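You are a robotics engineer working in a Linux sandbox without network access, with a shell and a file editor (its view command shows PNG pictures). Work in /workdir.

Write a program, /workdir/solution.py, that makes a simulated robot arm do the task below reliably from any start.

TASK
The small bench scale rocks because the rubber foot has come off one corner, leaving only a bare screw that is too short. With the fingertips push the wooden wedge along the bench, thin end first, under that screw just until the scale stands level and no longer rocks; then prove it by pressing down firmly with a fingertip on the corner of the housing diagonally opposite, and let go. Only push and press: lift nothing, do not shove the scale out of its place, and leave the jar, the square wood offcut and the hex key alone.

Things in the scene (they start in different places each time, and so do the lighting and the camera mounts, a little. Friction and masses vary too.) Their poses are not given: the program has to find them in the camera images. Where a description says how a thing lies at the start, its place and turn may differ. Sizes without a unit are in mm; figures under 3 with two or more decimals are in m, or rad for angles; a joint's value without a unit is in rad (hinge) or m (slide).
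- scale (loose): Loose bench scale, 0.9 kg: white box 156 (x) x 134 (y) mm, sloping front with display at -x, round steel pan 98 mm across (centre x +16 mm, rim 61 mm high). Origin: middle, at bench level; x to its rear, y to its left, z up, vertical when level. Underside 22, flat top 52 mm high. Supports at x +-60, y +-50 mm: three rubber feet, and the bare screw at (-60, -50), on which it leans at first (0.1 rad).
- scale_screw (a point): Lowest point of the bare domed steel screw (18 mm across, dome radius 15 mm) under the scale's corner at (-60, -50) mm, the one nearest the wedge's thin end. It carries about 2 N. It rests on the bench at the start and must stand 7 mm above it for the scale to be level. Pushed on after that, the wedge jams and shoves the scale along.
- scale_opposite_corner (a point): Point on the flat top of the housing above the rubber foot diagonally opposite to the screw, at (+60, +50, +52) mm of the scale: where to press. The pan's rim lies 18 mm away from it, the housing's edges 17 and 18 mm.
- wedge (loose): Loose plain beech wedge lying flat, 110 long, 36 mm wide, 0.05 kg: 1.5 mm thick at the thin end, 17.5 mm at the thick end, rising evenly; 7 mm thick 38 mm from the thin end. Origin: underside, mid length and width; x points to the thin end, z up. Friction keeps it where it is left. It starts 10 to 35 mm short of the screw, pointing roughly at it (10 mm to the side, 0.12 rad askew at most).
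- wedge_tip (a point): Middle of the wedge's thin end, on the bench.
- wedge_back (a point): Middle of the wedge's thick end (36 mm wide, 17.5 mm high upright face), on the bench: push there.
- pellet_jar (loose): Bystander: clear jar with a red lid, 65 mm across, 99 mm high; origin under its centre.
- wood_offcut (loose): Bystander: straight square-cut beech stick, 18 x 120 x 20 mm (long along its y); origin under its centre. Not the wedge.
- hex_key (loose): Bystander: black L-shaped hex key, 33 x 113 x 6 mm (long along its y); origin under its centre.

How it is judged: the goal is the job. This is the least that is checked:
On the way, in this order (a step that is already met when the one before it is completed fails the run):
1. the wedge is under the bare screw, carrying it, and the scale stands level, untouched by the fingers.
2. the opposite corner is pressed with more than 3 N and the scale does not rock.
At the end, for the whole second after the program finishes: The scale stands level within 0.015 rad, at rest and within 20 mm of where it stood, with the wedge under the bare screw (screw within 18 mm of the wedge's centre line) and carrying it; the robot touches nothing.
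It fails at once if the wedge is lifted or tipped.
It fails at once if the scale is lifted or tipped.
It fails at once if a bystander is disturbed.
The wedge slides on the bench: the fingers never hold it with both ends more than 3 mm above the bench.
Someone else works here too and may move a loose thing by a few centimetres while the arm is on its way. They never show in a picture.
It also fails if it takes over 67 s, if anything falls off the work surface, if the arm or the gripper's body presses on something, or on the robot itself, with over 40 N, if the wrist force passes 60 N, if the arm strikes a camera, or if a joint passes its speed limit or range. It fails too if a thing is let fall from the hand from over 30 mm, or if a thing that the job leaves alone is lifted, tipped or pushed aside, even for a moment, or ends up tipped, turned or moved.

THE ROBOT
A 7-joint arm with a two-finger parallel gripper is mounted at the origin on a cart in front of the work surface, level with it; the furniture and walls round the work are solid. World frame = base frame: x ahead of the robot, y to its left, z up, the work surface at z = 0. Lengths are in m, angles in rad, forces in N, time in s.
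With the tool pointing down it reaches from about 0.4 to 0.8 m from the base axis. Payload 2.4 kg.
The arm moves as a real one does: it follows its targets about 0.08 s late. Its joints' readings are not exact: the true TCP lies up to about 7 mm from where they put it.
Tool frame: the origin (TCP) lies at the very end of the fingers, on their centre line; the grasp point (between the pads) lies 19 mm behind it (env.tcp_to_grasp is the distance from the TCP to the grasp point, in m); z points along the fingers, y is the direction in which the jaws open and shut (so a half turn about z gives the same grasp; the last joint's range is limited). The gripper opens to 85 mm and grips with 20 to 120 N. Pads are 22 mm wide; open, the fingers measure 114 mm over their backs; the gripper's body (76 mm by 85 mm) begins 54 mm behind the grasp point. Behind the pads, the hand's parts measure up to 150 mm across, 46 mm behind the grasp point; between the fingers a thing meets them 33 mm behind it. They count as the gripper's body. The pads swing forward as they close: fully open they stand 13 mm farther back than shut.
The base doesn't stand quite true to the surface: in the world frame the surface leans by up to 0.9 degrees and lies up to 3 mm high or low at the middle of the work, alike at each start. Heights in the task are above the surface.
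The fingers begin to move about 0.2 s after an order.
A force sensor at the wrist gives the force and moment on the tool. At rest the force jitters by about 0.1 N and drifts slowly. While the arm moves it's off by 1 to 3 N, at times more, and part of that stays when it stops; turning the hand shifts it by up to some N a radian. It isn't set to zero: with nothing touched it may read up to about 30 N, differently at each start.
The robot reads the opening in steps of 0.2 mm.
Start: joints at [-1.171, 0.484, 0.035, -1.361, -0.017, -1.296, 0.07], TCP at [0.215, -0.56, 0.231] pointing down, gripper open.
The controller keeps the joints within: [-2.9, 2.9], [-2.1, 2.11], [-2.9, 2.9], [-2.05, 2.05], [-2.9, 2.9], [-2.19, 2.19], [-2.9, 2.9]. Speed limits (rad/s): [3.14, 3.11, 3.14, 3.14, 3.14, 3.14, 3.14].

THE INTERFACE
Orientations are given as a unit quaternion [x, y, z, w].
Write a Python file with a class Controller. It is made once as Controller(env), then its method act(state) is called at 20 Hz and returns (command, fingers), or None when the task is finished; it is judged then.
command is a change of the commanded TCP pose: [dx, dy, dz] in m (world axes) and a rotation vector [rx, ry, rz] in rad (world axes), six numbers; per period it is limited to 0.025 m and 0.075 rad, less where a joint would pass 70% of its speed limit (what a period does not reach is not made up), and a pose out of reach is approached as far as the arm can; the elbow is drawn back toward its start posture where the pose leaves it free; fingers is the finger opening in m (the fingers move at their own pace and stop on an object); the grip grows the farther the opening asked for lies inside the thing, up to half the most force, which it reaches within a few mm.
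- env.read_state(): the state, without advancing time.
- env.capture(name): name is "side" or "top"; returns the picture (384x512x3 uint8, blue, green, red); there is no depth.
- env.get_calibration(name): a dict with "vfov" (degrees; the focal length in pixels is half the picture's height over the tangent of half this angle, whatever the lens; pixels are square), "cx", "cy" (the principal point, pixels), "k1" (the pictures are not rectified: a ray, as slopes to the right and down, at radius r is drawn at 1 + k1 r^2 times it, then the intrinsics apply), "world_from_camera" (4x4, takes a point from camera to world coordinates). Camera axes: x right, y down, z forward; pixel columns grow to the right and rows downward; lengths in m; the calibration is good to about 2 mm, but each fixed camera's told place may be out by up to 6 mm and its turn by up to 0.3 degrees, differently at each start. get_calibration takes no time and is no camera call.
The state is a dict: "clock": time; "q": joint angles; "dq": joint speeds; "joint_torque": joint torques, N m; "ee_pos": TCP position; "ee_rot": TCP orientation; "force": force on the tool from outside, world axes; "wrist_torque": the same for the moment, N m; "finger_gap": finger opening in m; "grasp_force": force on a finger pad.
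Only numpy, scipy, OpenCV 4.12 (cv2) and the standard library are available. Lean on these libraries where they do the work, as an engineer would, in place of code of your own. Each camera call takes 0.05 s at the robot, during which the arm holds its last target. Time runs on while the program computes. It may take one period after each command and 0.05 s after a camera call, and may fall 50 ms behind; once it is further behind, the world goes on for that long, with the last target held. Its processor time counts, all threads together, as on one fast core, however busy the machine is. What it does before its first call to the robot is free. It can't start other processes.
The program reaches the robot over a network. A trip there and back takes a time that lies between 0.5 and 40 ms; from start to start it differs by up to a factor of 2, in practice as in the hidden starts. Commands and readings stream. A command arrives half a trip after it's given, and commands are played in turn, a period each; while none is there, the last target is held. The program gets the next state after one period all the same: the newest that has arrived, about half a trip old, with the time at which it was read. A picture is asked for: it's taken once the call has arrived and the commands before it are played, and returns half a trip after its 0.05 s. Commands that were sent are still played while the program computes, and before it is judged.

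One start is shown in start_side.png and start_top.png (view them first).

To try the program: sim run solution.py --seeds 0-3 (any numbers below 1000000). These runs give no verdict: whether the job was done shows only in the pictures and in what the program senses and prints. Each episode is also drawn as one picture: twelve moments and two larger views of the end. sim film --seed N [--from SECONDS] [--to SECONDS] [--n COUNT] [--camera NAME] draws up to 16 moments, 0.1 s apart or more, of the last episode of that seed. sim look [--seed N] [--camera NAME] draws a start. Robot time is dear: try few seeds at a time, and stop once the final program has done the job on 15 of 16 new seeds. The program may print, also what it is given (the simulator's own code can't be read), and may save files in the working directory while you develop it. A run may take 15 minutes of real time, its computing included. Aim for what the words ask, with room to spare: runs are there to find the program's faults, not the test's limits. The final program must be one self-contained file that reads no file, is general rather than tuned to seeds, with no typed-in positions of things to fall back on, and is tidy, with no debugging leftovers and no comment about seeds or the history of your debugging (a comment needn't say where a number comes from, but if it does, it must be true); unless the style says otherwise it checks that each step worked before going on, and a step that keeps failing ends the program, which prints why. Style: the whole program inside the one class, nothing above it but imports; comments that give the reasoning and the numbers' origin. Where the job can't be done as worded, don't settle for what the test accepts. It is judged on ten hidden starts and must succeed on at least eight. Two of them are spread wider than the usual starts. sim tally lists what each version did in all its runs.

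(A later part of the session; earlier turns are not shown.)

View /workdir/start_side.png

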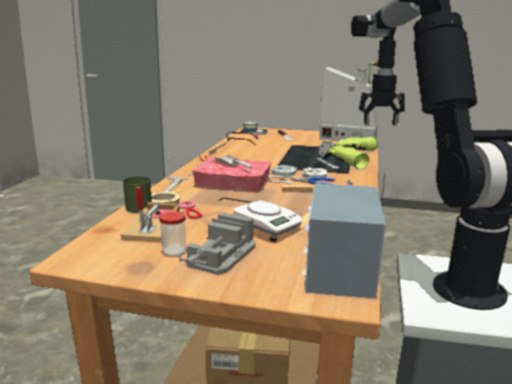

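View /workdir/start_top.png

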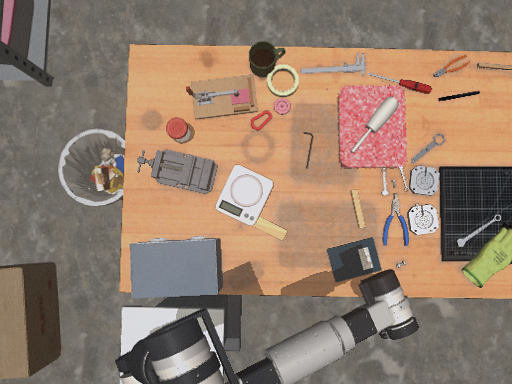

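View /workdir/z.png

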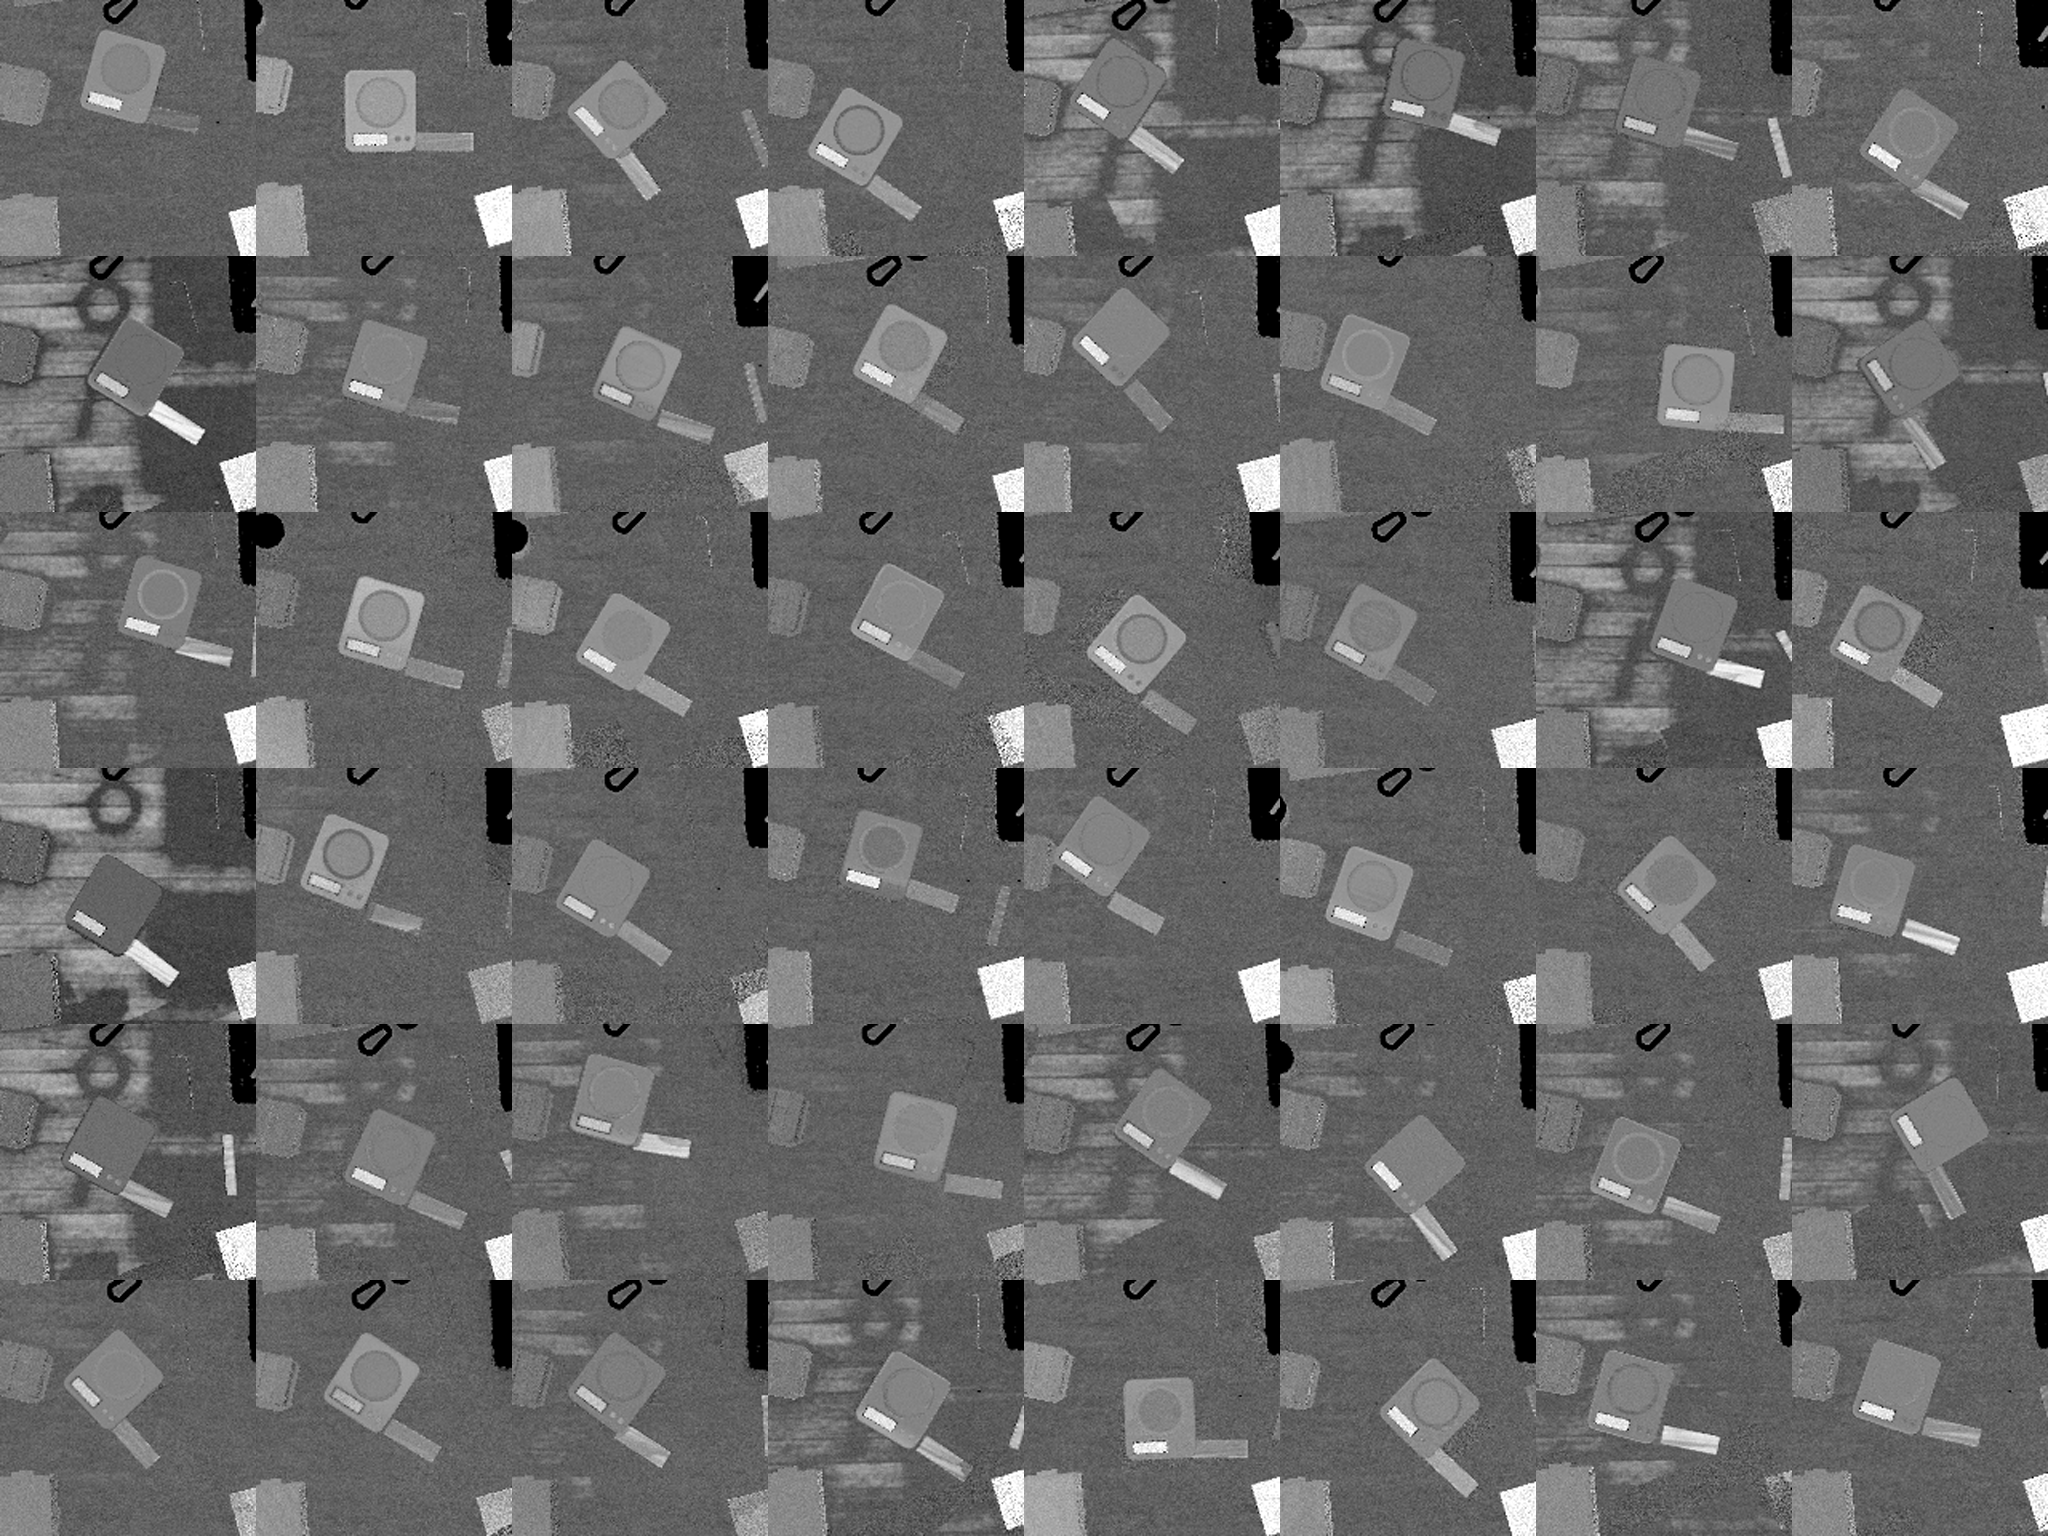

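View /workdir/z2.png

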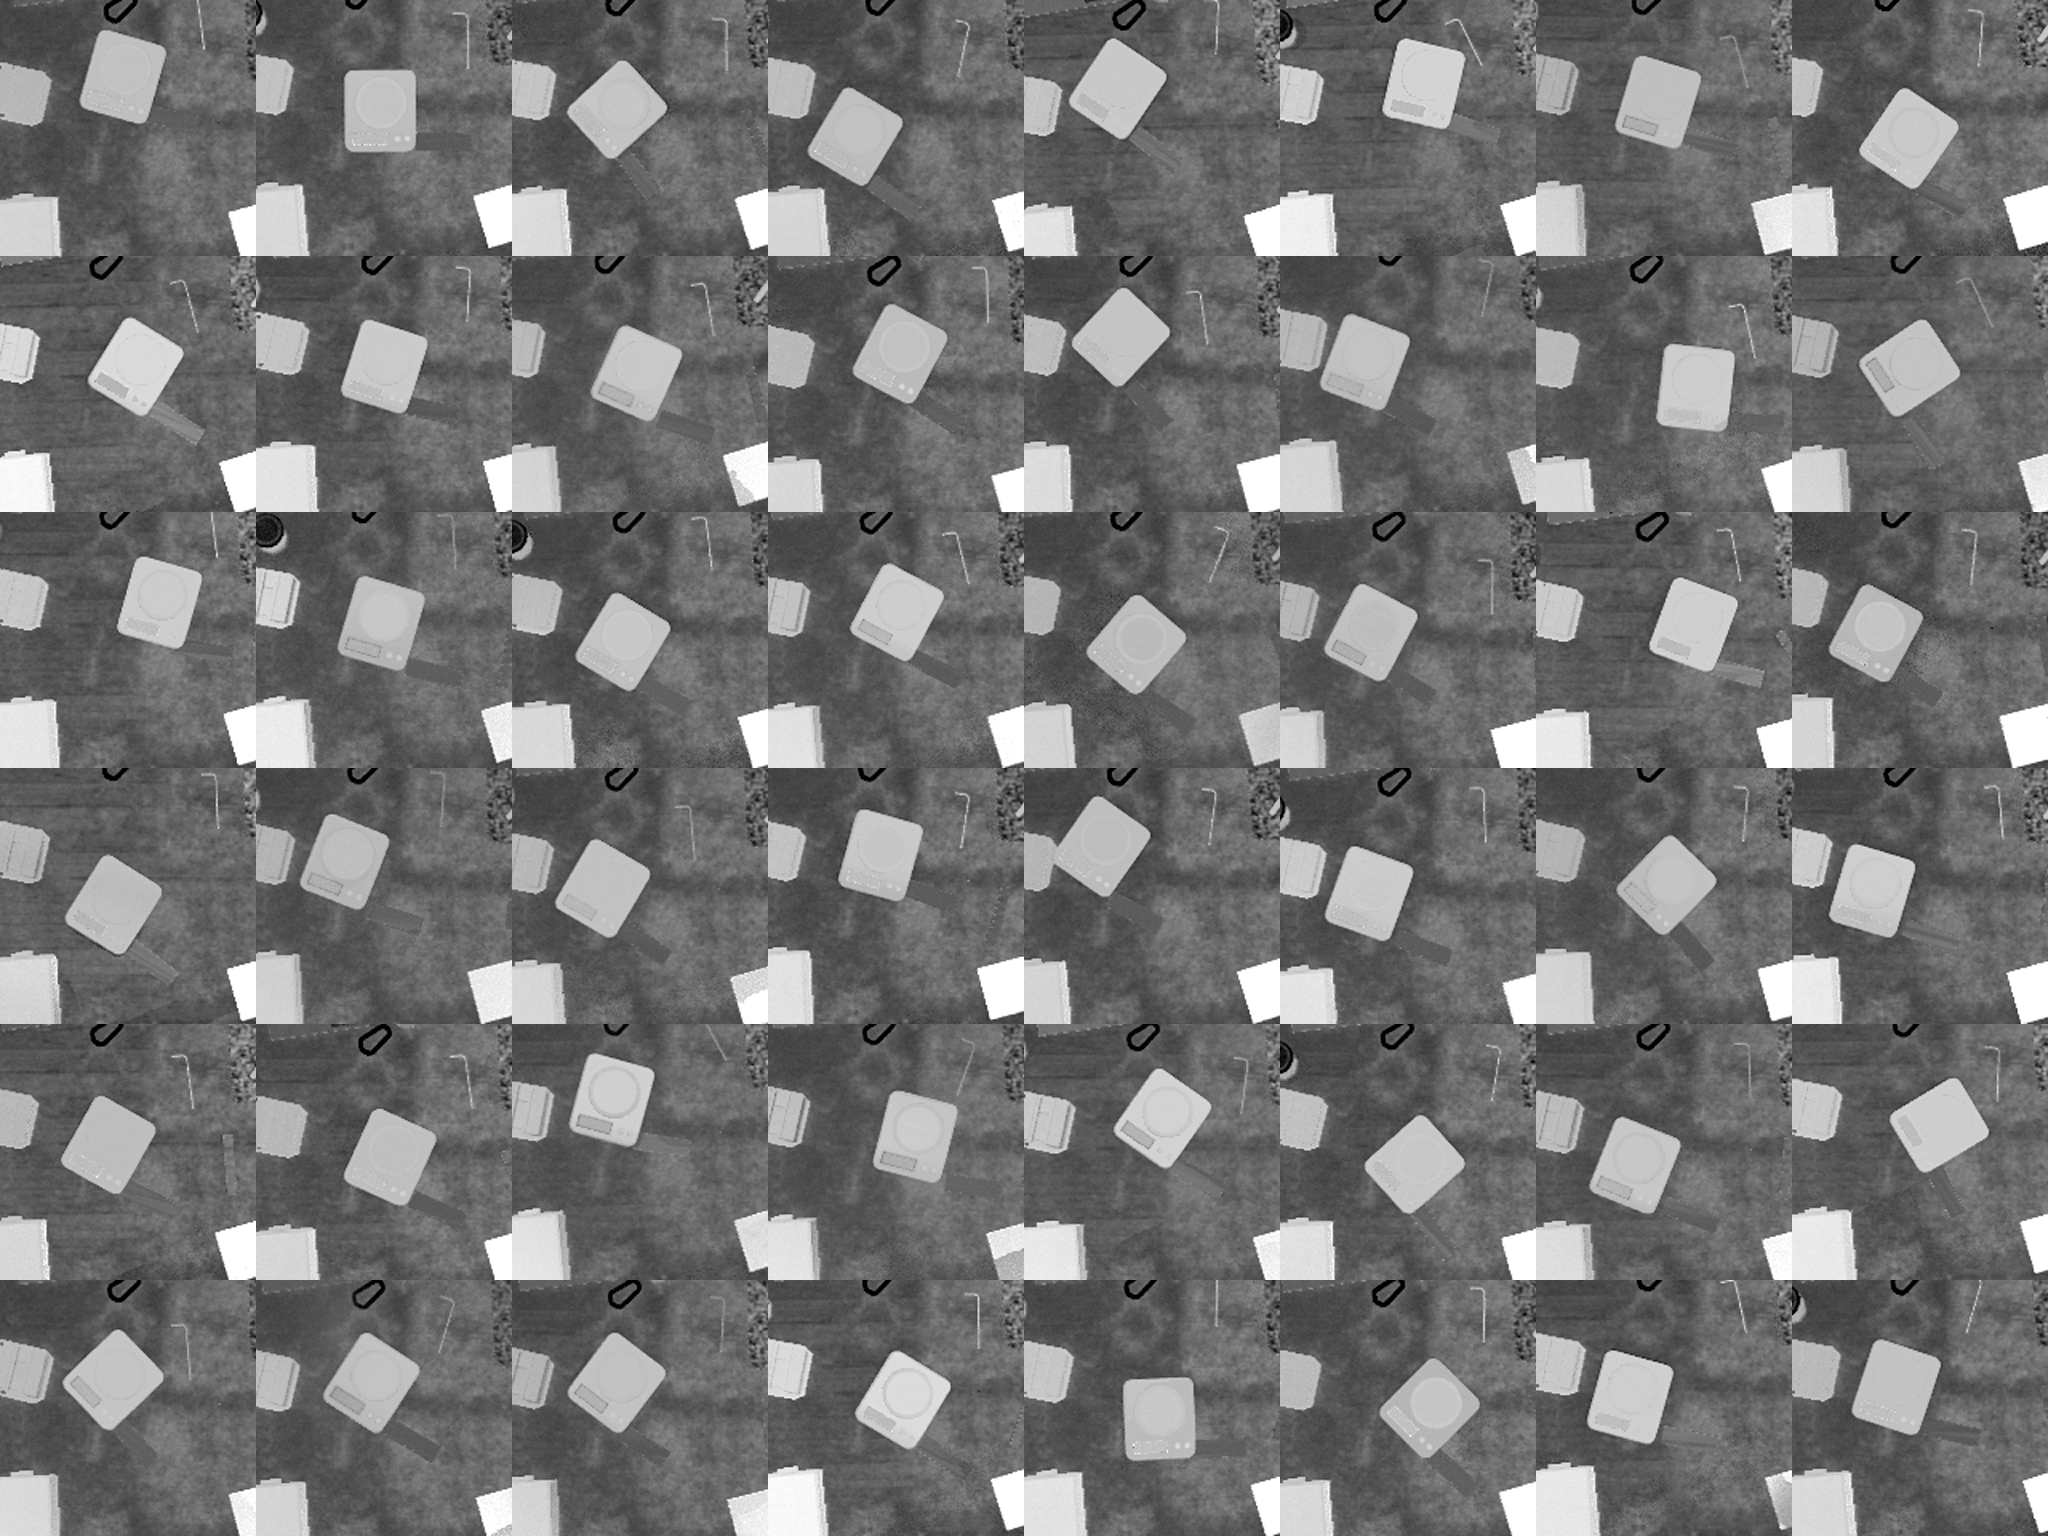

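```bash
cd /workdir; cat > vis.py <<'E'
import cv2
import numpy as np
from scipy.ndimage import gaussian_filter1d, map_coordinates
from scipy.optimize import least_squares
from scipy.spatial.transform import Rotation

class Vis:
    UP = np.array([0.0, 0.0, 1.0])
    SCREW = np.array([-0.060, -0.050, 0.007])
    CORNER = np.array([0.060, 0.050, 0.052])
    START_LEAN = 0.1

    @staticmethod
    def axes(heading):
        c, s = np.cos(heading), np.sin(heading)
        return np.array([c, s, 0.0]), np.array([-s, c, 0.0])

    def project(self, points, cal=None):
        cal = cal or self.cal
        pose = np.asarray(cal["world_from_camera"])
        seen = (points - pose[:3, 3]) @ pose[:3, :3]
        slope = seen[..., :2] / seen[..., 2:]
        slope = slope * (1 + cal["k1"] * (slope ** 2).sum(-1, keepdims=True))
        return slope * 192 / np.tan(np.radians(cal["vfov"]) / 2) + [cal["cx"], cal["cy"]]

    def sample(self, image, points):
        px = self.project(points)
        return map_coordinates(image, [px[..., 1], px[..., 0]], order=1, mode="nearest")

    @staticmethod
    def maps(picture):
        b, g, r = np.log(picture.astype(np.float32) + 2).transpose(2, 0, 1)
        return {"grey": b - r, "yellow": g - r - 0.42 * (b - r), "light": g}

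    def scale_points(self, pose, lean, points):
        tip = Rotation.from_rotvec(lean * np.array([0.060, -0.050, 0]) / np.hypot(0.060, 0.050))
        return (Rotation.from_euler("z", pose[2]) * tip).apply(points) + [pose[0], pose[1], 0]

    def wedge_points(self, pose, points):
        return Rotation.from_euler("z", pose[2]).apply(points) + [pose[0], pose[1], 0]

    def fit_outline(self, image, place, pose, points, normals):
        for reach in (0.008, 0.005):
            steps = np.arange(-reach, reach + 1e-6, 0.00025)
            at = place(pose, points)
            out = place(pose, points + normals) - at
            profile = self.sample(image, at[:, None] + steps[:, None] * out[:, None])
            drop = -gaussian_filter1d(profile, 5, axis=1, order=1, mode="nearest")
            edge = at + steps[drop.argmax(1), None] * out
            fit = least_squares(lambda p: ((place(p, points) - edge) * out).sum(1) * 1000, pose,
                                loss="cauchy", f_scale=1.0, x_scale=[1, 1, 20])
            pose = fit.x
        return pose, np.abs(fit.fun) < 2.0

    def search_scale(self, maps):
        cell = 0.005
        x, y = np.meshgrid(np.arange(0.2, 0.95, cell), np.arange(-0.7, 0.3, cell), indexing="ij")
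        plan = np.dstack([x, y, np.full_like(x, 0.04)])
        grey = np.clip((self.sample(maps["grey"], plan) + 0.45) / 0.25, 0, 1).astype(np.float32)
        light = self.sample(maps["light"], plan)
        a, b = np.meshgrid(*2 * [np.arange(-24, 25) * cell], indexing="ij")
        best = (-1, None)
        for yaw in np.radians(np.arange(-180, 180, 6)):
            u, v = a * np.cos(yaw) + b * np.sin(yaw), b * np.cos(yaw) - a * np.sin(yaw)
            beyond = np.maximum(abs(u) - 0.078, abs(v) - 0.067)
            body, rim = beyond < 0, (beyond > 0) & (beyond < 0.012)
            display = (abs(u + 0.056) < 0.012) & (abs(v - 0.020) < 0.034)
            def contrast(image, plus, minus):
                return cv2.filter2D(image, -1, plus / plus.sum() - minus / minus.sum())
            score = contrast(grey, body, rim) + 0.4 * np.minimum(contrast(light, body & ~display, display), 0.8)
            i = np.unravel_index(score.argmax(), score.shape)
            if score[i] > best[0]:
                best = (score[i], np.array([x[i], y[i], yaw]))
        self.sc=best[0]
        return best[1]

    def fit_scale(self, maps, pose, lean):
        along, across = np.linspace(-0.062, 0.062, 32), np.linspace(-0.051, 0.051, 26)
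        rows = [(t, s * 0.067, 0, 0, s, 0) for s in (-1, 1) for t in along]
        rows += [(s * 0.078, t, 0, s, 0, 0) for s in (-1, 1) for t in across]
        points, normals = np.hsplit(np.array(rows), 2)
        place = lambda p, pts: self.scale_points(p, lean, pts)
        at = place(pose, points)
        camera = np.asarray(self.cal["world_from_camera"])[:3, 3]
        wall_seen = ((place(pose, points + normals) - at) * (camera - at)).sum(1) > 0
        points[:, 2] = np.where(wall_seen, 0.026, np.interp(points[:, 0], [-0.078, -0.036], [0.034, 0.049]))
        return self.fit_outline(maps["grey"], place, pose, points, normals)

    def wedge_outline(self, length):
        rows = [(t, s * 0.018, 0.0175 - t * 16 / 110, 0, s, 0) for s in (-1, 1) for t in np.linspace(0.004, length, 24)]
        rows += [(0, t, 0.0175, -1, 0, 0) for t in np.linspace(-0.014, 0.014, 12)]
        return np.hsplit(np.array(rows), 2)

    def search_wedge(self, maps, scale, lean):
        cell = 0.003
        screw = self.scale_points(scale, lean, self.SCREW)
        x, y = np.meshgrid(*[c + np.arange(-75, 76) * cell for c in screw[:2]], indexing="ij")
        plan = np.dstack([x, y, np.full_like(x, 0.012)])
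        yellow = cv2.GaussianBlur(self.sample(maps["yellow"], plan), (0, 0), 0.8)
        wood = cv2.erode((self.sample(maps["grey"], plan) < -0.3).astype(np.float32), np.ones((3, 3)))
        gx, gy = np.gradient(yellow)
        a, b = np.meshgrid(*2 * [np.arange(-33, 34) * cell], indexing="ij")
        best = (-9, None)
        for yaw in scale[2] + np.radians(np.arange(30, 151, 3)):
            c, s = np.cos(yaw), np.sin(yaw)
            u, v = a * c + b * s, b * c - a * s
            gu, gv = gx * c + gy * s, gy * c - gx * s
            norm = wood / np.sqrt(gu ** 2 + gv ** 2 + 0.005 ** 2)
            line = lambda d: np.maximum(0, 1 - abs(d) / cell)
            sides = (line(v + 0.018) - line(v - 0.018)) * (u > 0) * (u < 0.09)
            back = line(u) * (abs(v) < 0.017)
            score = 0.7 * cv2.filter2D(gv * norm, -1, sides / abs(sides).sum()) + 0.3 * cv2.filter2D(gu * norm, -1, back / back.sum())
            i = np.unravel_index(score.argmax(), score.shape)
            if score[i] > best[0]:
                best = (score[i], np.array([x[i], y[i], yaw]))
        self.wc=best[0]
        return best[1]
E
cat > t1.py <<'E'
from vis import *
import pickle,glob,time
V=Vis();V.cal=pickle.load(open(sorted(glob.glob('d/p0*'))[0],'rb'))['cal']['top']
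O=[]
for i in range(48):
    im=cv2.imread(f'L/t{i}.png');t=time.process_time();m=V.maps(im)
    s0=V.search_scale(m);s,q=V.fit_scale(m,s0,.1)
    w0=V.search_wedge(m,s,.1);P,N=V.wedge_outline(.09);w,qw=V.fit_outline(cv2.GaussianBlur(m['yellow'],(0,0),.6),V.wedge_points,w0,P,N)
    d=V.scale_points(s,.1,V.SCREW)-[*w[:2],0];f,l=V.axes(w[2])
    print(i,'%.2f %.2f | %.2f %.2f %.2f | gap %.1f lat %.1f ang %.3f t %.2f'%(V.sc,q.mean(),V.wc,qw.mean(),qw[-12:].mean(),d@f*1e3-110,d@l*1e3,w[2]-s[2]-np.pi/2,time.process_time()-t),s.round(3),w.round(3))
    z=cv2.resize(im[120:280,190:350],None,fx=2,fy=2,interpolation=cv2.INTER_CUBIC)
    for pts in (V.scale_points(s,.1,[[.078,.067,.04],[-.078,.067,.03],[-.078,-.067,.035],[.078,-.067,.05]]),V.wedge_points(w,[[0,.018,.017],[0,-.018,.017],[.11,-.018,0],[.11,.018,0]])):
        cv2.polylines(z,[(((V.project(pts)-[190,120]+.5)*2-.5)*16).astype('i4')],True,(255,0,0),1,cv2.LINE_AA,4)
    O.append(z[20:290,30:320])
cv2.imwrite('z.png',np.vstack([np.hstack(O[i:i+8]) for i in range(0,48,8)]))
E
python3 t1.py
```

View /workdir/z.png

```text
0 1.20 1.00 | 0.80 0.88 0.92 | gap 10.6 lat 4.7 ang 0.051 t 0.31 [ 0.607 -0.265 -0.27 ] [ 0.514 -0.417  1.352]
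1 1.27 1.00 | 0.96 1.00 1.00 | gap 23.8 lat 0.4 ang -0.024 t 0.31 [ 0.54  -0.268  0.012] [ 0.48  -0.453  1.56 ]
2 1.22 1.00 | 0.96 1.00 1.00 | gap 11.9 lat 12.4 ang -0.112 t 0.32 [ 0.544 -0.234 -0.829] [ 0.376 -0.305  0.631]
3 1.27 1.00 | 0.95 1.00 1.00 | gap 20.7 lat 0.8 ang -0.085 t 0.32 [ 0.492 -0.199 -0.533] [ 0.34  -0.318  0.953]
4 1.17 1.00 | 0.97 1.00 1.00 | gap 23.6 lat 9.1 ang -0.076 t 0.32 [ 0.584 -0.211 -0.587] [ 0.431 -0.33   0.908]
5 1.18 0.83 | 0.96 0.95 1.00 | gap 8.1 lat 5.1 ang -0.111 t 0.32 [ 0.592 -0.306 -0.227] [ 0.488 -0.454  1.232]
6 1.10 1.00 | 0.93 1.00 1.00 | gap 15.3 lat 14.3 ang -0.031 t 0.32 [ 0.558 -0.264 -0.29 ] [ 0.46  -0.419  1.25 ]
7 1.16 1.00 | 0.96 1.00 1.00 | gap 11.4 lat -8.2 ang 0.081 t 0.32 [ 0.489 -0.256 -0.592] [ 0.344 -0.365  1.06 ]
8 1.21 0.98 | 0.95 1.00 1.00 | gap 21.8 lat 11.6 ang -0.021 t 0.32 [ 0.542 -0.291 -0.553] [ 0.403 -0.419  0.997]
9 1.25 1.00 | 0.88 0.98 1.00 | gap 9.4 lat -0.6 ang 0.106 t 0.32 [ 0.542 -0.276 -0.304] [ 0.446 -0.423  1.374]
10 1.13 0.89 | 0.93 1.00 1.00 | gap 27.0 lat -2.1 ang 0.080 t 0.33 [ 0.529 -0.269 -0.419] [ 0.406 -0.419  1.232]
11 1.20 1.00 | 0.92 0.95 0.92 | gap 11.4 lat -0.6 ang -0.084 t 0.32 [ 0.567 -0.284 -0.482] [ 0.425 -0.403  1.005]
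12 1.25 0.93 | 0.92 1.00 1.00 | gap 24.7 lat 7.8 ang -0.104 t 0.32 [ 0.599 -0.217 -0.746] [ 0.425 -0.308  0.721]
13 1.20 1.00 | 0.94 0.98 0.92 | gap 10.5 lat 1.3 ang -0.126 t 0.32 [ 0.55  -0.193 -0.358] [ 0.421 -0.327  1.087]
14 1.17 0.98 | 0.93 0.97 1.00 | gap 21.5 lat -0.8 ang 0.055 t 0.32 [ 0.501 -0.336 -0.104] [ 0.429 -0.511  1.522]
15 1.11 1.00 | 0.90 0.58 0.67 | gap -150.8 lat 184.2 ang 0.983 t 0.32 [ 0.54  -0.258 -0.982] [ 0.649 -0.195  1.573]
16 1.19 0.98 | 0.96 1.00 1.00 | gap 7.1 lat -6.6 ang 0.013 t 0.32 [ 0.58  -0.336 -0.271] [ 0.473 -0.48   1.312]
17 1.19 1.00 | 0.93 1.00 1.00 | gap 24.8 lat -5.8 ang 0.020 t 0.32 [ 0.54 -0.27 -0.28] [ 0.428 -0.431  1.311]
18 1.22 0.97 | 0.96 1.00 1.00 | gap 17.5 lat 9.8 ang 0.030 t 0.33 [ 0.505 -0.244 -0.546] [ 0.374 -0.372  1.055]
19 1.21 0.95 | 0.89 0.97 1.00 | gap 14.1 lat -0.8 ang -0.004 t 0.34 [ 0.563 -0.278 -0.487] [ 0.427 -0.403  1.08 ]
20 1.20 1.00 | 0.93 0.98 1.00 | gap 29.1 lat -9.9 ang 0.121 t 0.32 [ 0.5   -0.247 -0.703] [ 0.337 -0.357  0.989]
21 1.18 0.99 | 0.86 0.98 1.00 | gap 6.2 lat 11.1 ang -0.098 t 0.32 [ 0.523 -0.205 -0.475] [ 0.393 -0.326  0.998]
22 1.15 0.82 | 0.91 0.70 0.58 | gap -274.5 lat 162.2 ang 0.352 t 0.32 [ 0.538 -0.332 -0.366] [ 0.629 -0.196  1.557]
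23 1.24 1.00 | 0.96 1.00 1.00 | gap 9.8 lat 9.3 ang -0.060 t 0.32 [ 0.522 -0.192 -0.49 ] [ 0.39  -0.315  1.021]
24 1.16 1.00 | 0.84 0.93 1.00 | gap 17.6 lat 11.1 ang -0.103 t 0.32 [ 0.492 -0.249 -0.557] [ 0.345 -0.367  0.911]
25 1.17 1.00 | 0.90 0.97 1.00 | gap 24.2 lat -13.1 ang 0.064 t 0.32 [ 0.574 -0.201 -0.37 ] [ 0.447 -0.35   1.266]
26 1.16 1.00 | 0.95 1.00 1.00 | gap 17.5 lat 14.4 ang -0.086 t 0.30 [ 0.524 -0.205 -0.527] [ 0.385 -0.331  0.959]
27 1.22 1.00 | 0.94 1.00 1.00 | gap 9.6 lat 16.8 ang -0.078 t 0.31 [ 0.586 -0.246 -0.27 ] [ 0.49  -0.396  1.223]
28 1.14 0.99 | 0.95 1.00 1.00 | gap 24.0 lat -17.1 ang 0.113 t 0.31 [ 0.604 -0.18  -0.608] [ 0.447 -0.296  1.075]
29 1.27 1.00 | 0.88 1.00 1.00 | gap 32.0 lat -3.2 ang -0.026 t 0.31 [ 0.513 -0.202 -0.339] [ 0.386 -0.36   1.206]
30 1.18 1.00 | 0.94 0.98 1.00 | gap 8.6 lat 14.1 ang -0.097 t 0.30 [ 0.53  -0.282 -0.769] [ 0.371 -0.364  0.704]
31 1.22 1.00 | 0.97 1.00 1.00 | gap 29.7 lat 12.5 ang -0.080 t 0.30 [ 0.518 -0.184 -0.285] [ 0.408 -0.351  1.206]
32 1.18 1.00 | 0.97 0.98 1.00 | gap 7.7 lat 3.0 ang 0.036 t 0.30 [ 0.522 -0.239 -0.508] [ 0.394 -0.36   1.098]
33 1.14 1.00 | 0.92 1.00 1.00 | gap 23.8 lat 2.4 ang 0.016 t 0.31 [ 0.499 -0.288 -0.421] [ 0.373 -0.433  1.166]
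34 1.16 1.00 | 0.97 1.00 1.00 | gap 13.5 lat -4.6 ang 0.096 t 0.30 [ 0.608 -0.221 -0.261] [ 0.512 -0.375  1.406]
35 1.09 1.00 | 0.92 1.00 1.00 | gap 31.2 lat -15.1 ang 0.103 t 0.30 [ 0.538 -0.313 -0.246] [ 0.433 -0.485  1.428]
36 1.20 1.00 | 0.97 1.00 1.00 | gap 20.2 lat -1.7 ang 0.090 t 0.30 [ 0.574 -0.296 -0.607] [ 0.43  -0.416  1.053]
37 1.19 1.00 | 0.97 1.00 1.00 | gap 19.9 lat 6.8 ang -0.104 t 0.30 [ 0.485 -0.29  -0.839] [ 0.306 -0.361  0.628]
38 1.19 1.00 | 0.95 1.00 1.00 | gap 33.8 lat 10.1 ang -0.006 t 0.30 [ 0.483 -0.221 -0.376] [ 0.364 -0.383  1.189]
39 1.17 1.00 | 0.91 0.98 1.00 | gap 11.7 lat 8.6 ang -0.067 t 0.31 [ 0.561 -0.315 -1.027] [ 0.383 -0.353  0.477]
40 1.20 1.00 | 0.94 1.00 1.00 | gap 11.8 lat 8.0 ang -0.041 t 0.30 [ 0.563 -0.249 -0.802] [ 0.399 -0.328  0.728]
41 1.16 1.00 | 0.94 1.00 1.00 | gap 24.6 lat 6.9 ang 0.030 t 0.30 [ 0.557 -0.252 -0.572] [ 0.416 -0.381  1.029]
42 1.16 1.00 | 0.96 1.00 1.00 | gap 8.3 lat -11.1 ang 0.071 t 0.30 [ 0.557 -0.232 -0.643] [ 0.406 -0.329  0.999]
43 1.18 0.99 | 0.95 1.00 1.00 | gap 25.8 lat 9.3 ang -0.052 t 0.30 [ 0.524 -0.29  -0.544] [ 0.378 -0.419  0.974]
44 1.24 1.00 | 0.95 1.00 1.00 | gap 12.6 lat -1.4 ang -0.043 t 0.30 [ 0.487 -0.289  0.045] [ 0.428 -0.465  1.573]
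45 1.21 1.00 | 0.96 1.00 1.00 | gap 14.1 lat 0.4 ang 0.030 t 0.30 [ 0.509 -0.319 -0.779] [ 0.347 -0.403  0.822]
46 1.20 1.00 | 0.97 1.00 1.00 | gap 32.6 lat 4.0 ang 0.069 t 0.30 [ 0.529 -0.21  -0.267] [ 0.434 -0.384  1.373]
47 1.21 1.00 | 0.95 1.00 1.00 | gap 27.8 lat 2.6 ang 0.094 t 0.30 [ 0.548 -0.23  -0.312] [ 0.448 -0.394  1.353]
```

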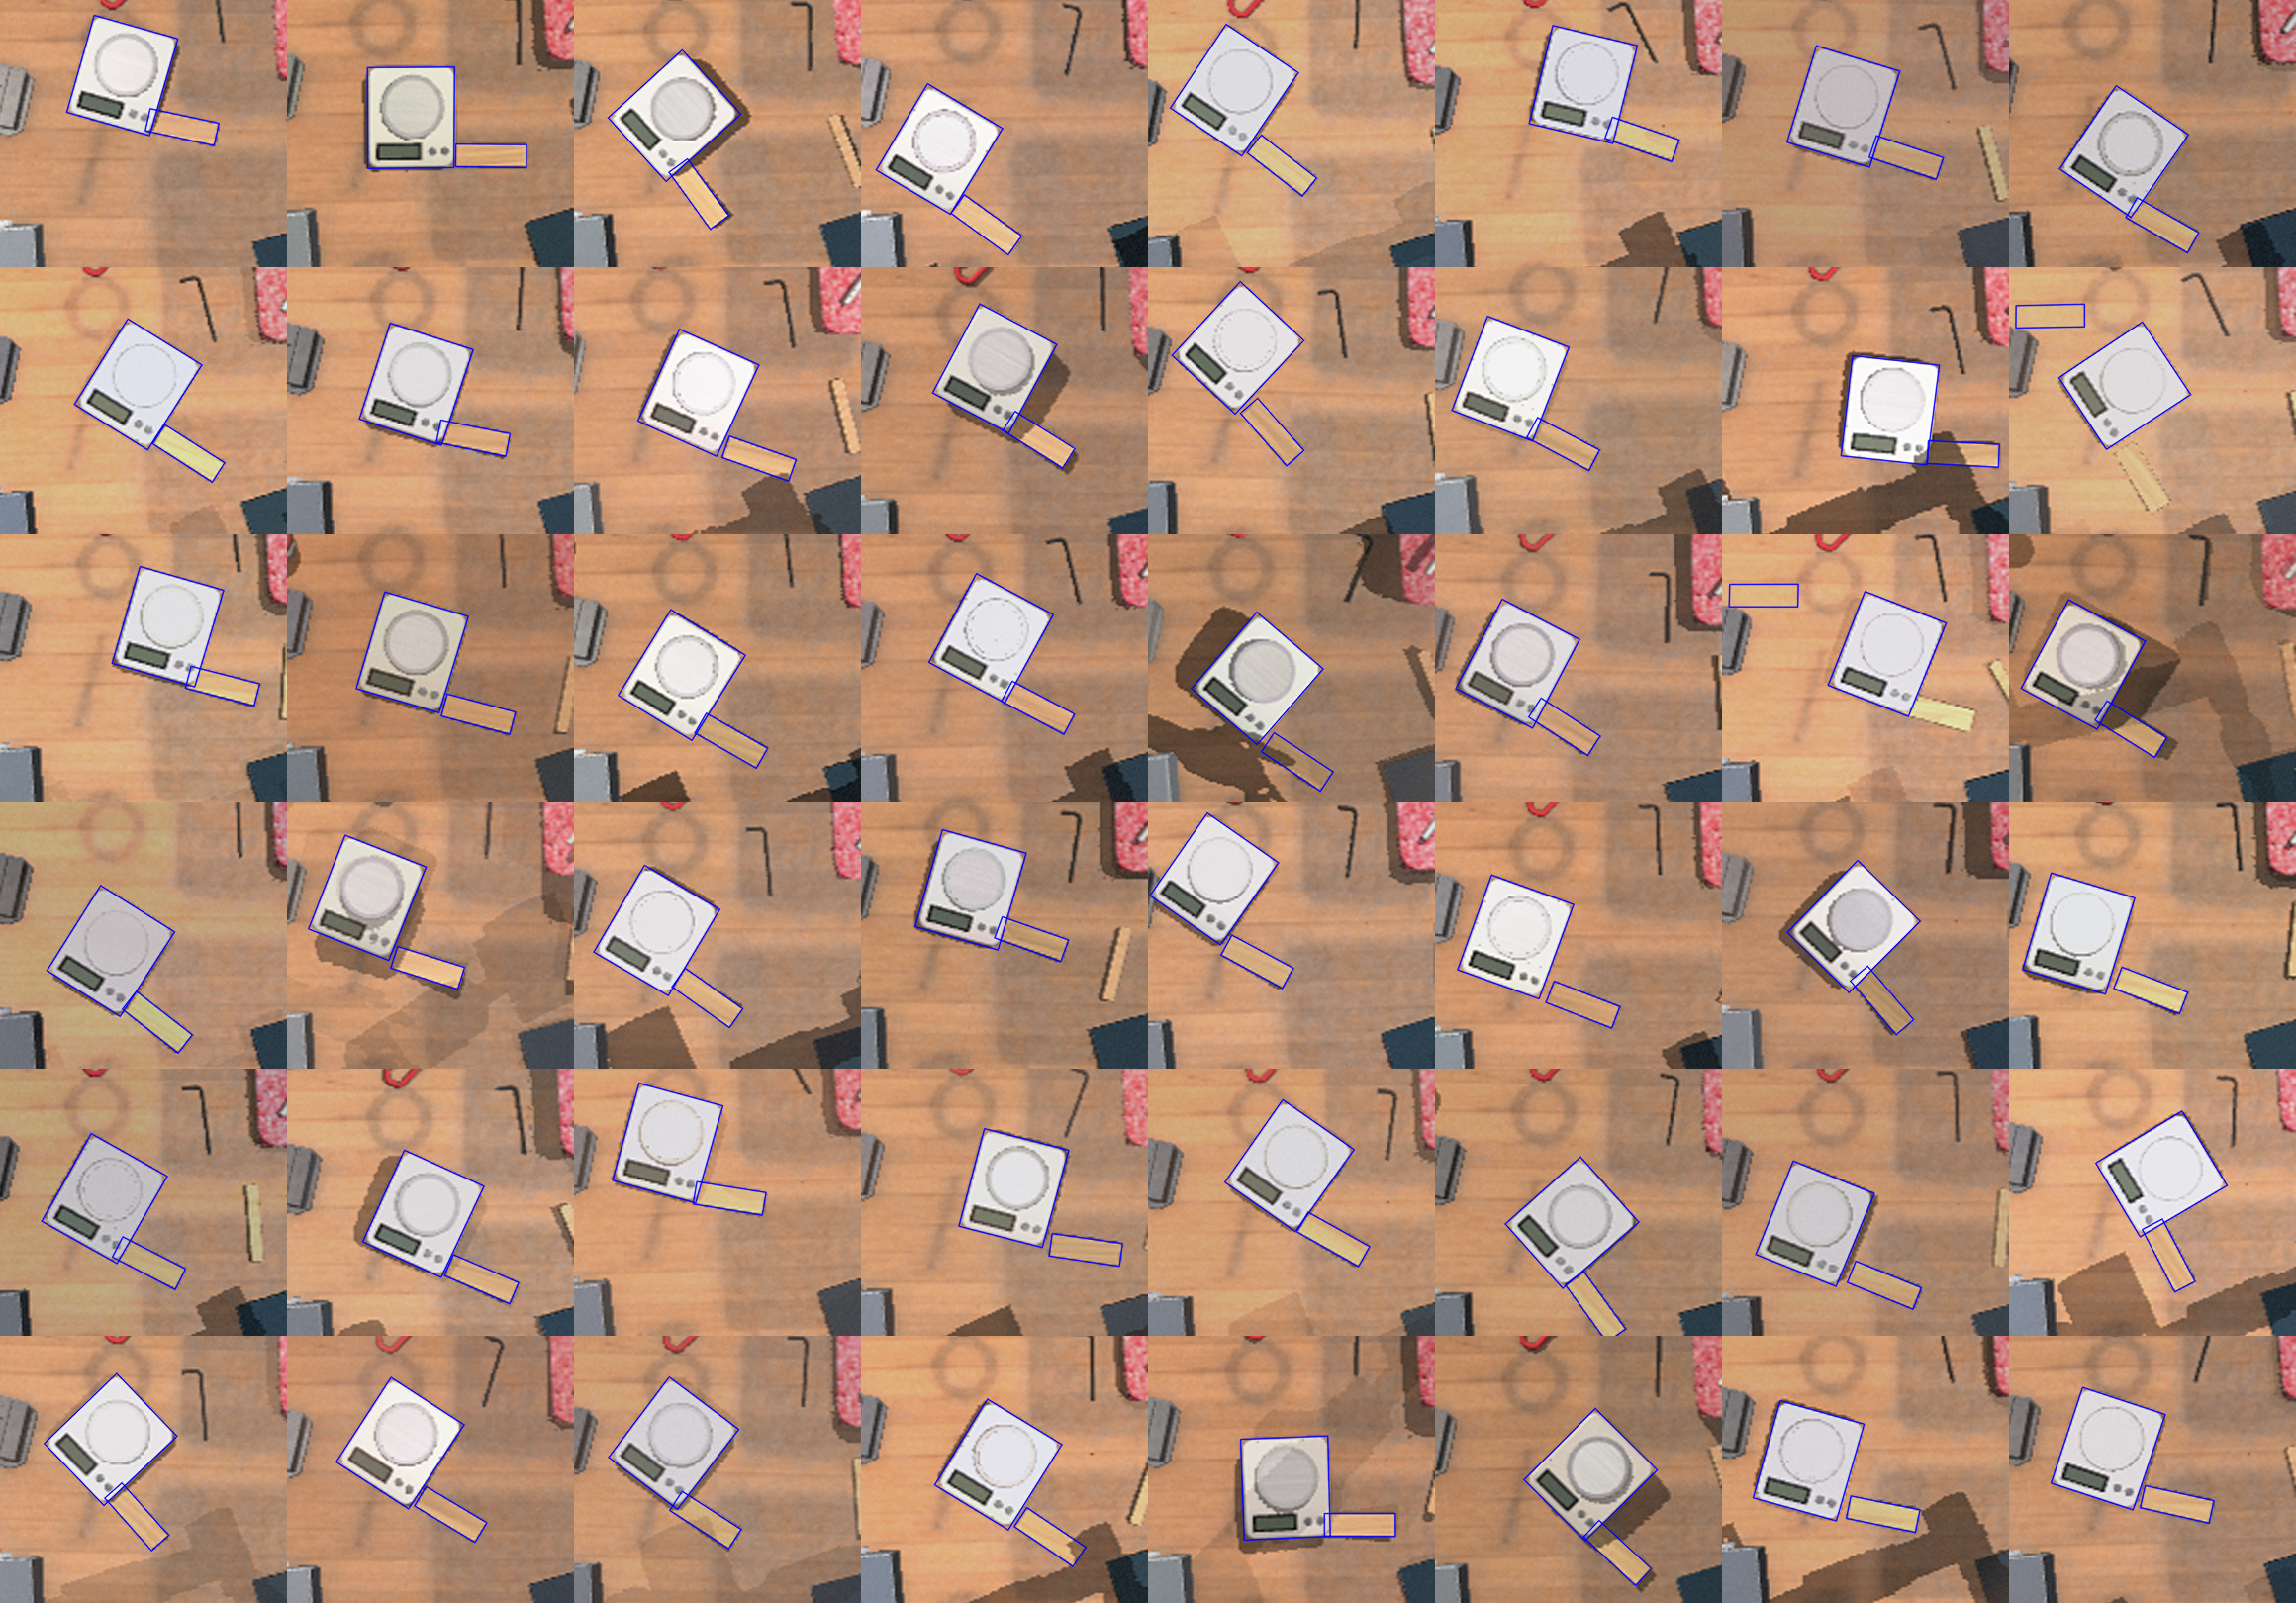

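```bash
cd /workdir; python3 - <<'E'
s=open('vis.py').read()
s=s.replace("back / back.sum())\n","back / back.sum())\n            score[np.hypot(x + 0.11 * c - screw[0], y + 0.11 * s - screw[1]) > 0.1] = -1\n")
open('vis.py','w').write(s)
E
cat vis.py > probe1.py; cat >> probe1.py <<'E'
import pickle
class Controller(Vis):
    def __init__(s, env):
        s.env=env; s.cal=env.get_calibration('top'); s.g=s.job(); s.gap=0.012; s.log=[]; s.pics=[]; s.tag=''
    def act(s, st):
        s.st=st
        c=next(s.g,None)
        s.log.append((s.tag,st,s.p.copy()))
        if c is None:
            pickle.dump(dict(log=s.log,pics=s.pics,cal=s.cal,side=s.env.get_calibration('side')),open('d/p1.pkl','wb')); return None
        return c,s.gap
    def step(s,p,R=None):
        R=s.R if R is None else R
        c=np.r_[p-s.p,(R*s.R.inv()).as_rotvec()]; s.p,s.R=p,R
        return c
    def move(s,p,R=None,v=.25):
        R=s.R if R is None else R
        p0,R0=s.p,s.R; r=(R*R0.inv()).as_rotvec()
        n=int(20*max(np.linalg.norm(p-p0)/v,np.linalg.norm(r)/.8,.4))
        for i in range(1,n+1):
            k=(1-np.cos(np.pi*i/n))/2
            yield s.step(p0+k*(p-p0),Rotation.from_rotvec(k*r)*R0)
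    def wait(s,n):
        for _ in range(n): yield np.zeros(6)
    def snap(s,tag):
        im=s.env.capture('top'); s.pics.append((tag,s.st,im,s.env.capture('side'))); return s.maps(im)
    def look(s,tag):
        m=s.snap(tag); sc,_=s.fit_scale(m,s.search_scale(m),.1)
        w,_=s.fit_outline(cv2.GaussianBlur(m['yellow'],(0,0),.6),s.wedge_points,s.search_wedge(m,sc,.1),*s.wedge_outline(.09))
        print(tag,sc,w); return sc,w
    def tool(s,h,t):
        return Rotation.from_euler('ZY',[h,np.pi-t])
    def touch(s,lim):
        f0=s.st['force'][2]
        for i in range(120):
            if s.st['force'][2]-f0>lim: break
            yield s.step(s.p-[0,0,.0004])
    def job(s):
        s.p=s.st['ee_pos'].copy(); s.R=Rotation.from_quat(s.st['ee_rot'])
        sc,w=s.look('start'); f,l=s.axes(w[2]); b=np.r_[w[:2],0]
        s.tag='go'; yield from s.move(b-.03*f+[0,0,.1],s.tool(w[2],.44))
        yield from s.move(b-.03*f+[0,0,.035]); yield from s.wait(8); s.look('hover')
        print(s.p,s.st['ee_pos'],s.st['q'],(Rotation.from_quat(s.st['ee_rot'])*s.R.inv()).as_rotvec())
        yield from s.move(b-.03*f+[0,0,.02]); yield from s.wait(8)
        s.tag='touch'; yield from s.touch(5); yield from s.wait(6)
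        s.tag='up'; yield from s.move(s.p+[0,0,.0045]); yield from s.wait(8); s.snap('low')
        d=(s.scale_points(sc,.1,s.SCREW)-b)@f-.072+.02+.012
        s.tag='push'
        for i in range(int(d/.0004)):
            yield s.step(s.p+.0004*f)
            if i%25==24:
                yield from s.wait(6); s.snap('push')
        yield from s.wait(10); s.snap('end')
        s.tag='back'; yield from s.move(s.p-.02*f); yield from s.wait(6); m=s.snap('back')
        sc,_=s.fit_scale(m,sc,0); print(sc)
        yield from s.move(s.p+[0,0,.1])
        c=s.scale_points(sc,0,s.CORNER); s.gap=0
        yield from s.move(c+[0,0,.05],s.tool(sc[2]+.85+np.pi/2,0))
        yield from s.move(c+[0,0,.02]); yield from s.wait(8); s.snap('above')
        s.tag='press'; yield from s.touch(5); yield from s.wait(15); s.snap('pressed'); print(s.st['q'])
        s.tag='off'; yield from s.move(c+[0,0,.06]); s.snap('off')
E
sim run probe1.py --seeds 1
```

```text
seed 1: ran (32.66 s, 0.55 s of it while the program computed)
  peaks (forces smoothed over 0.04 s; joint_speed as a share of its limit): {'wrist_N': 8.08, 'joint_speed': 0.29}
  printed:
    start [ 0.50644875 -0.28471257 -0.00926541] [ 0.44153146 -0.46781696  1.54032098]
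    hover [ 0.50645129 -0.28470065 -0.00870325] [ 0.44194734 -0.46774155  1.54520632]
    [ 0.44061735 -0.49780303  0.035     ] [ 0.44100804 -0.49853716  0.03584688] [-1.02144335  1.04885244  0.23266001 -0.89466294  0.08673639 -1.54220648
      0.71472976] [-1.75374566e-03 -7.21575320e-04  2.43500065e-05]
    [ 0.50869654 -0.27632787 -0.07166812]
    [-0.36460629  0.70301998  0.05528925 -1.50431108 -0.0452677  -0.93461286
      0.49751727]
seed 1 drawn, picture: /workdir/pics/film_4_1.png
1 run
```

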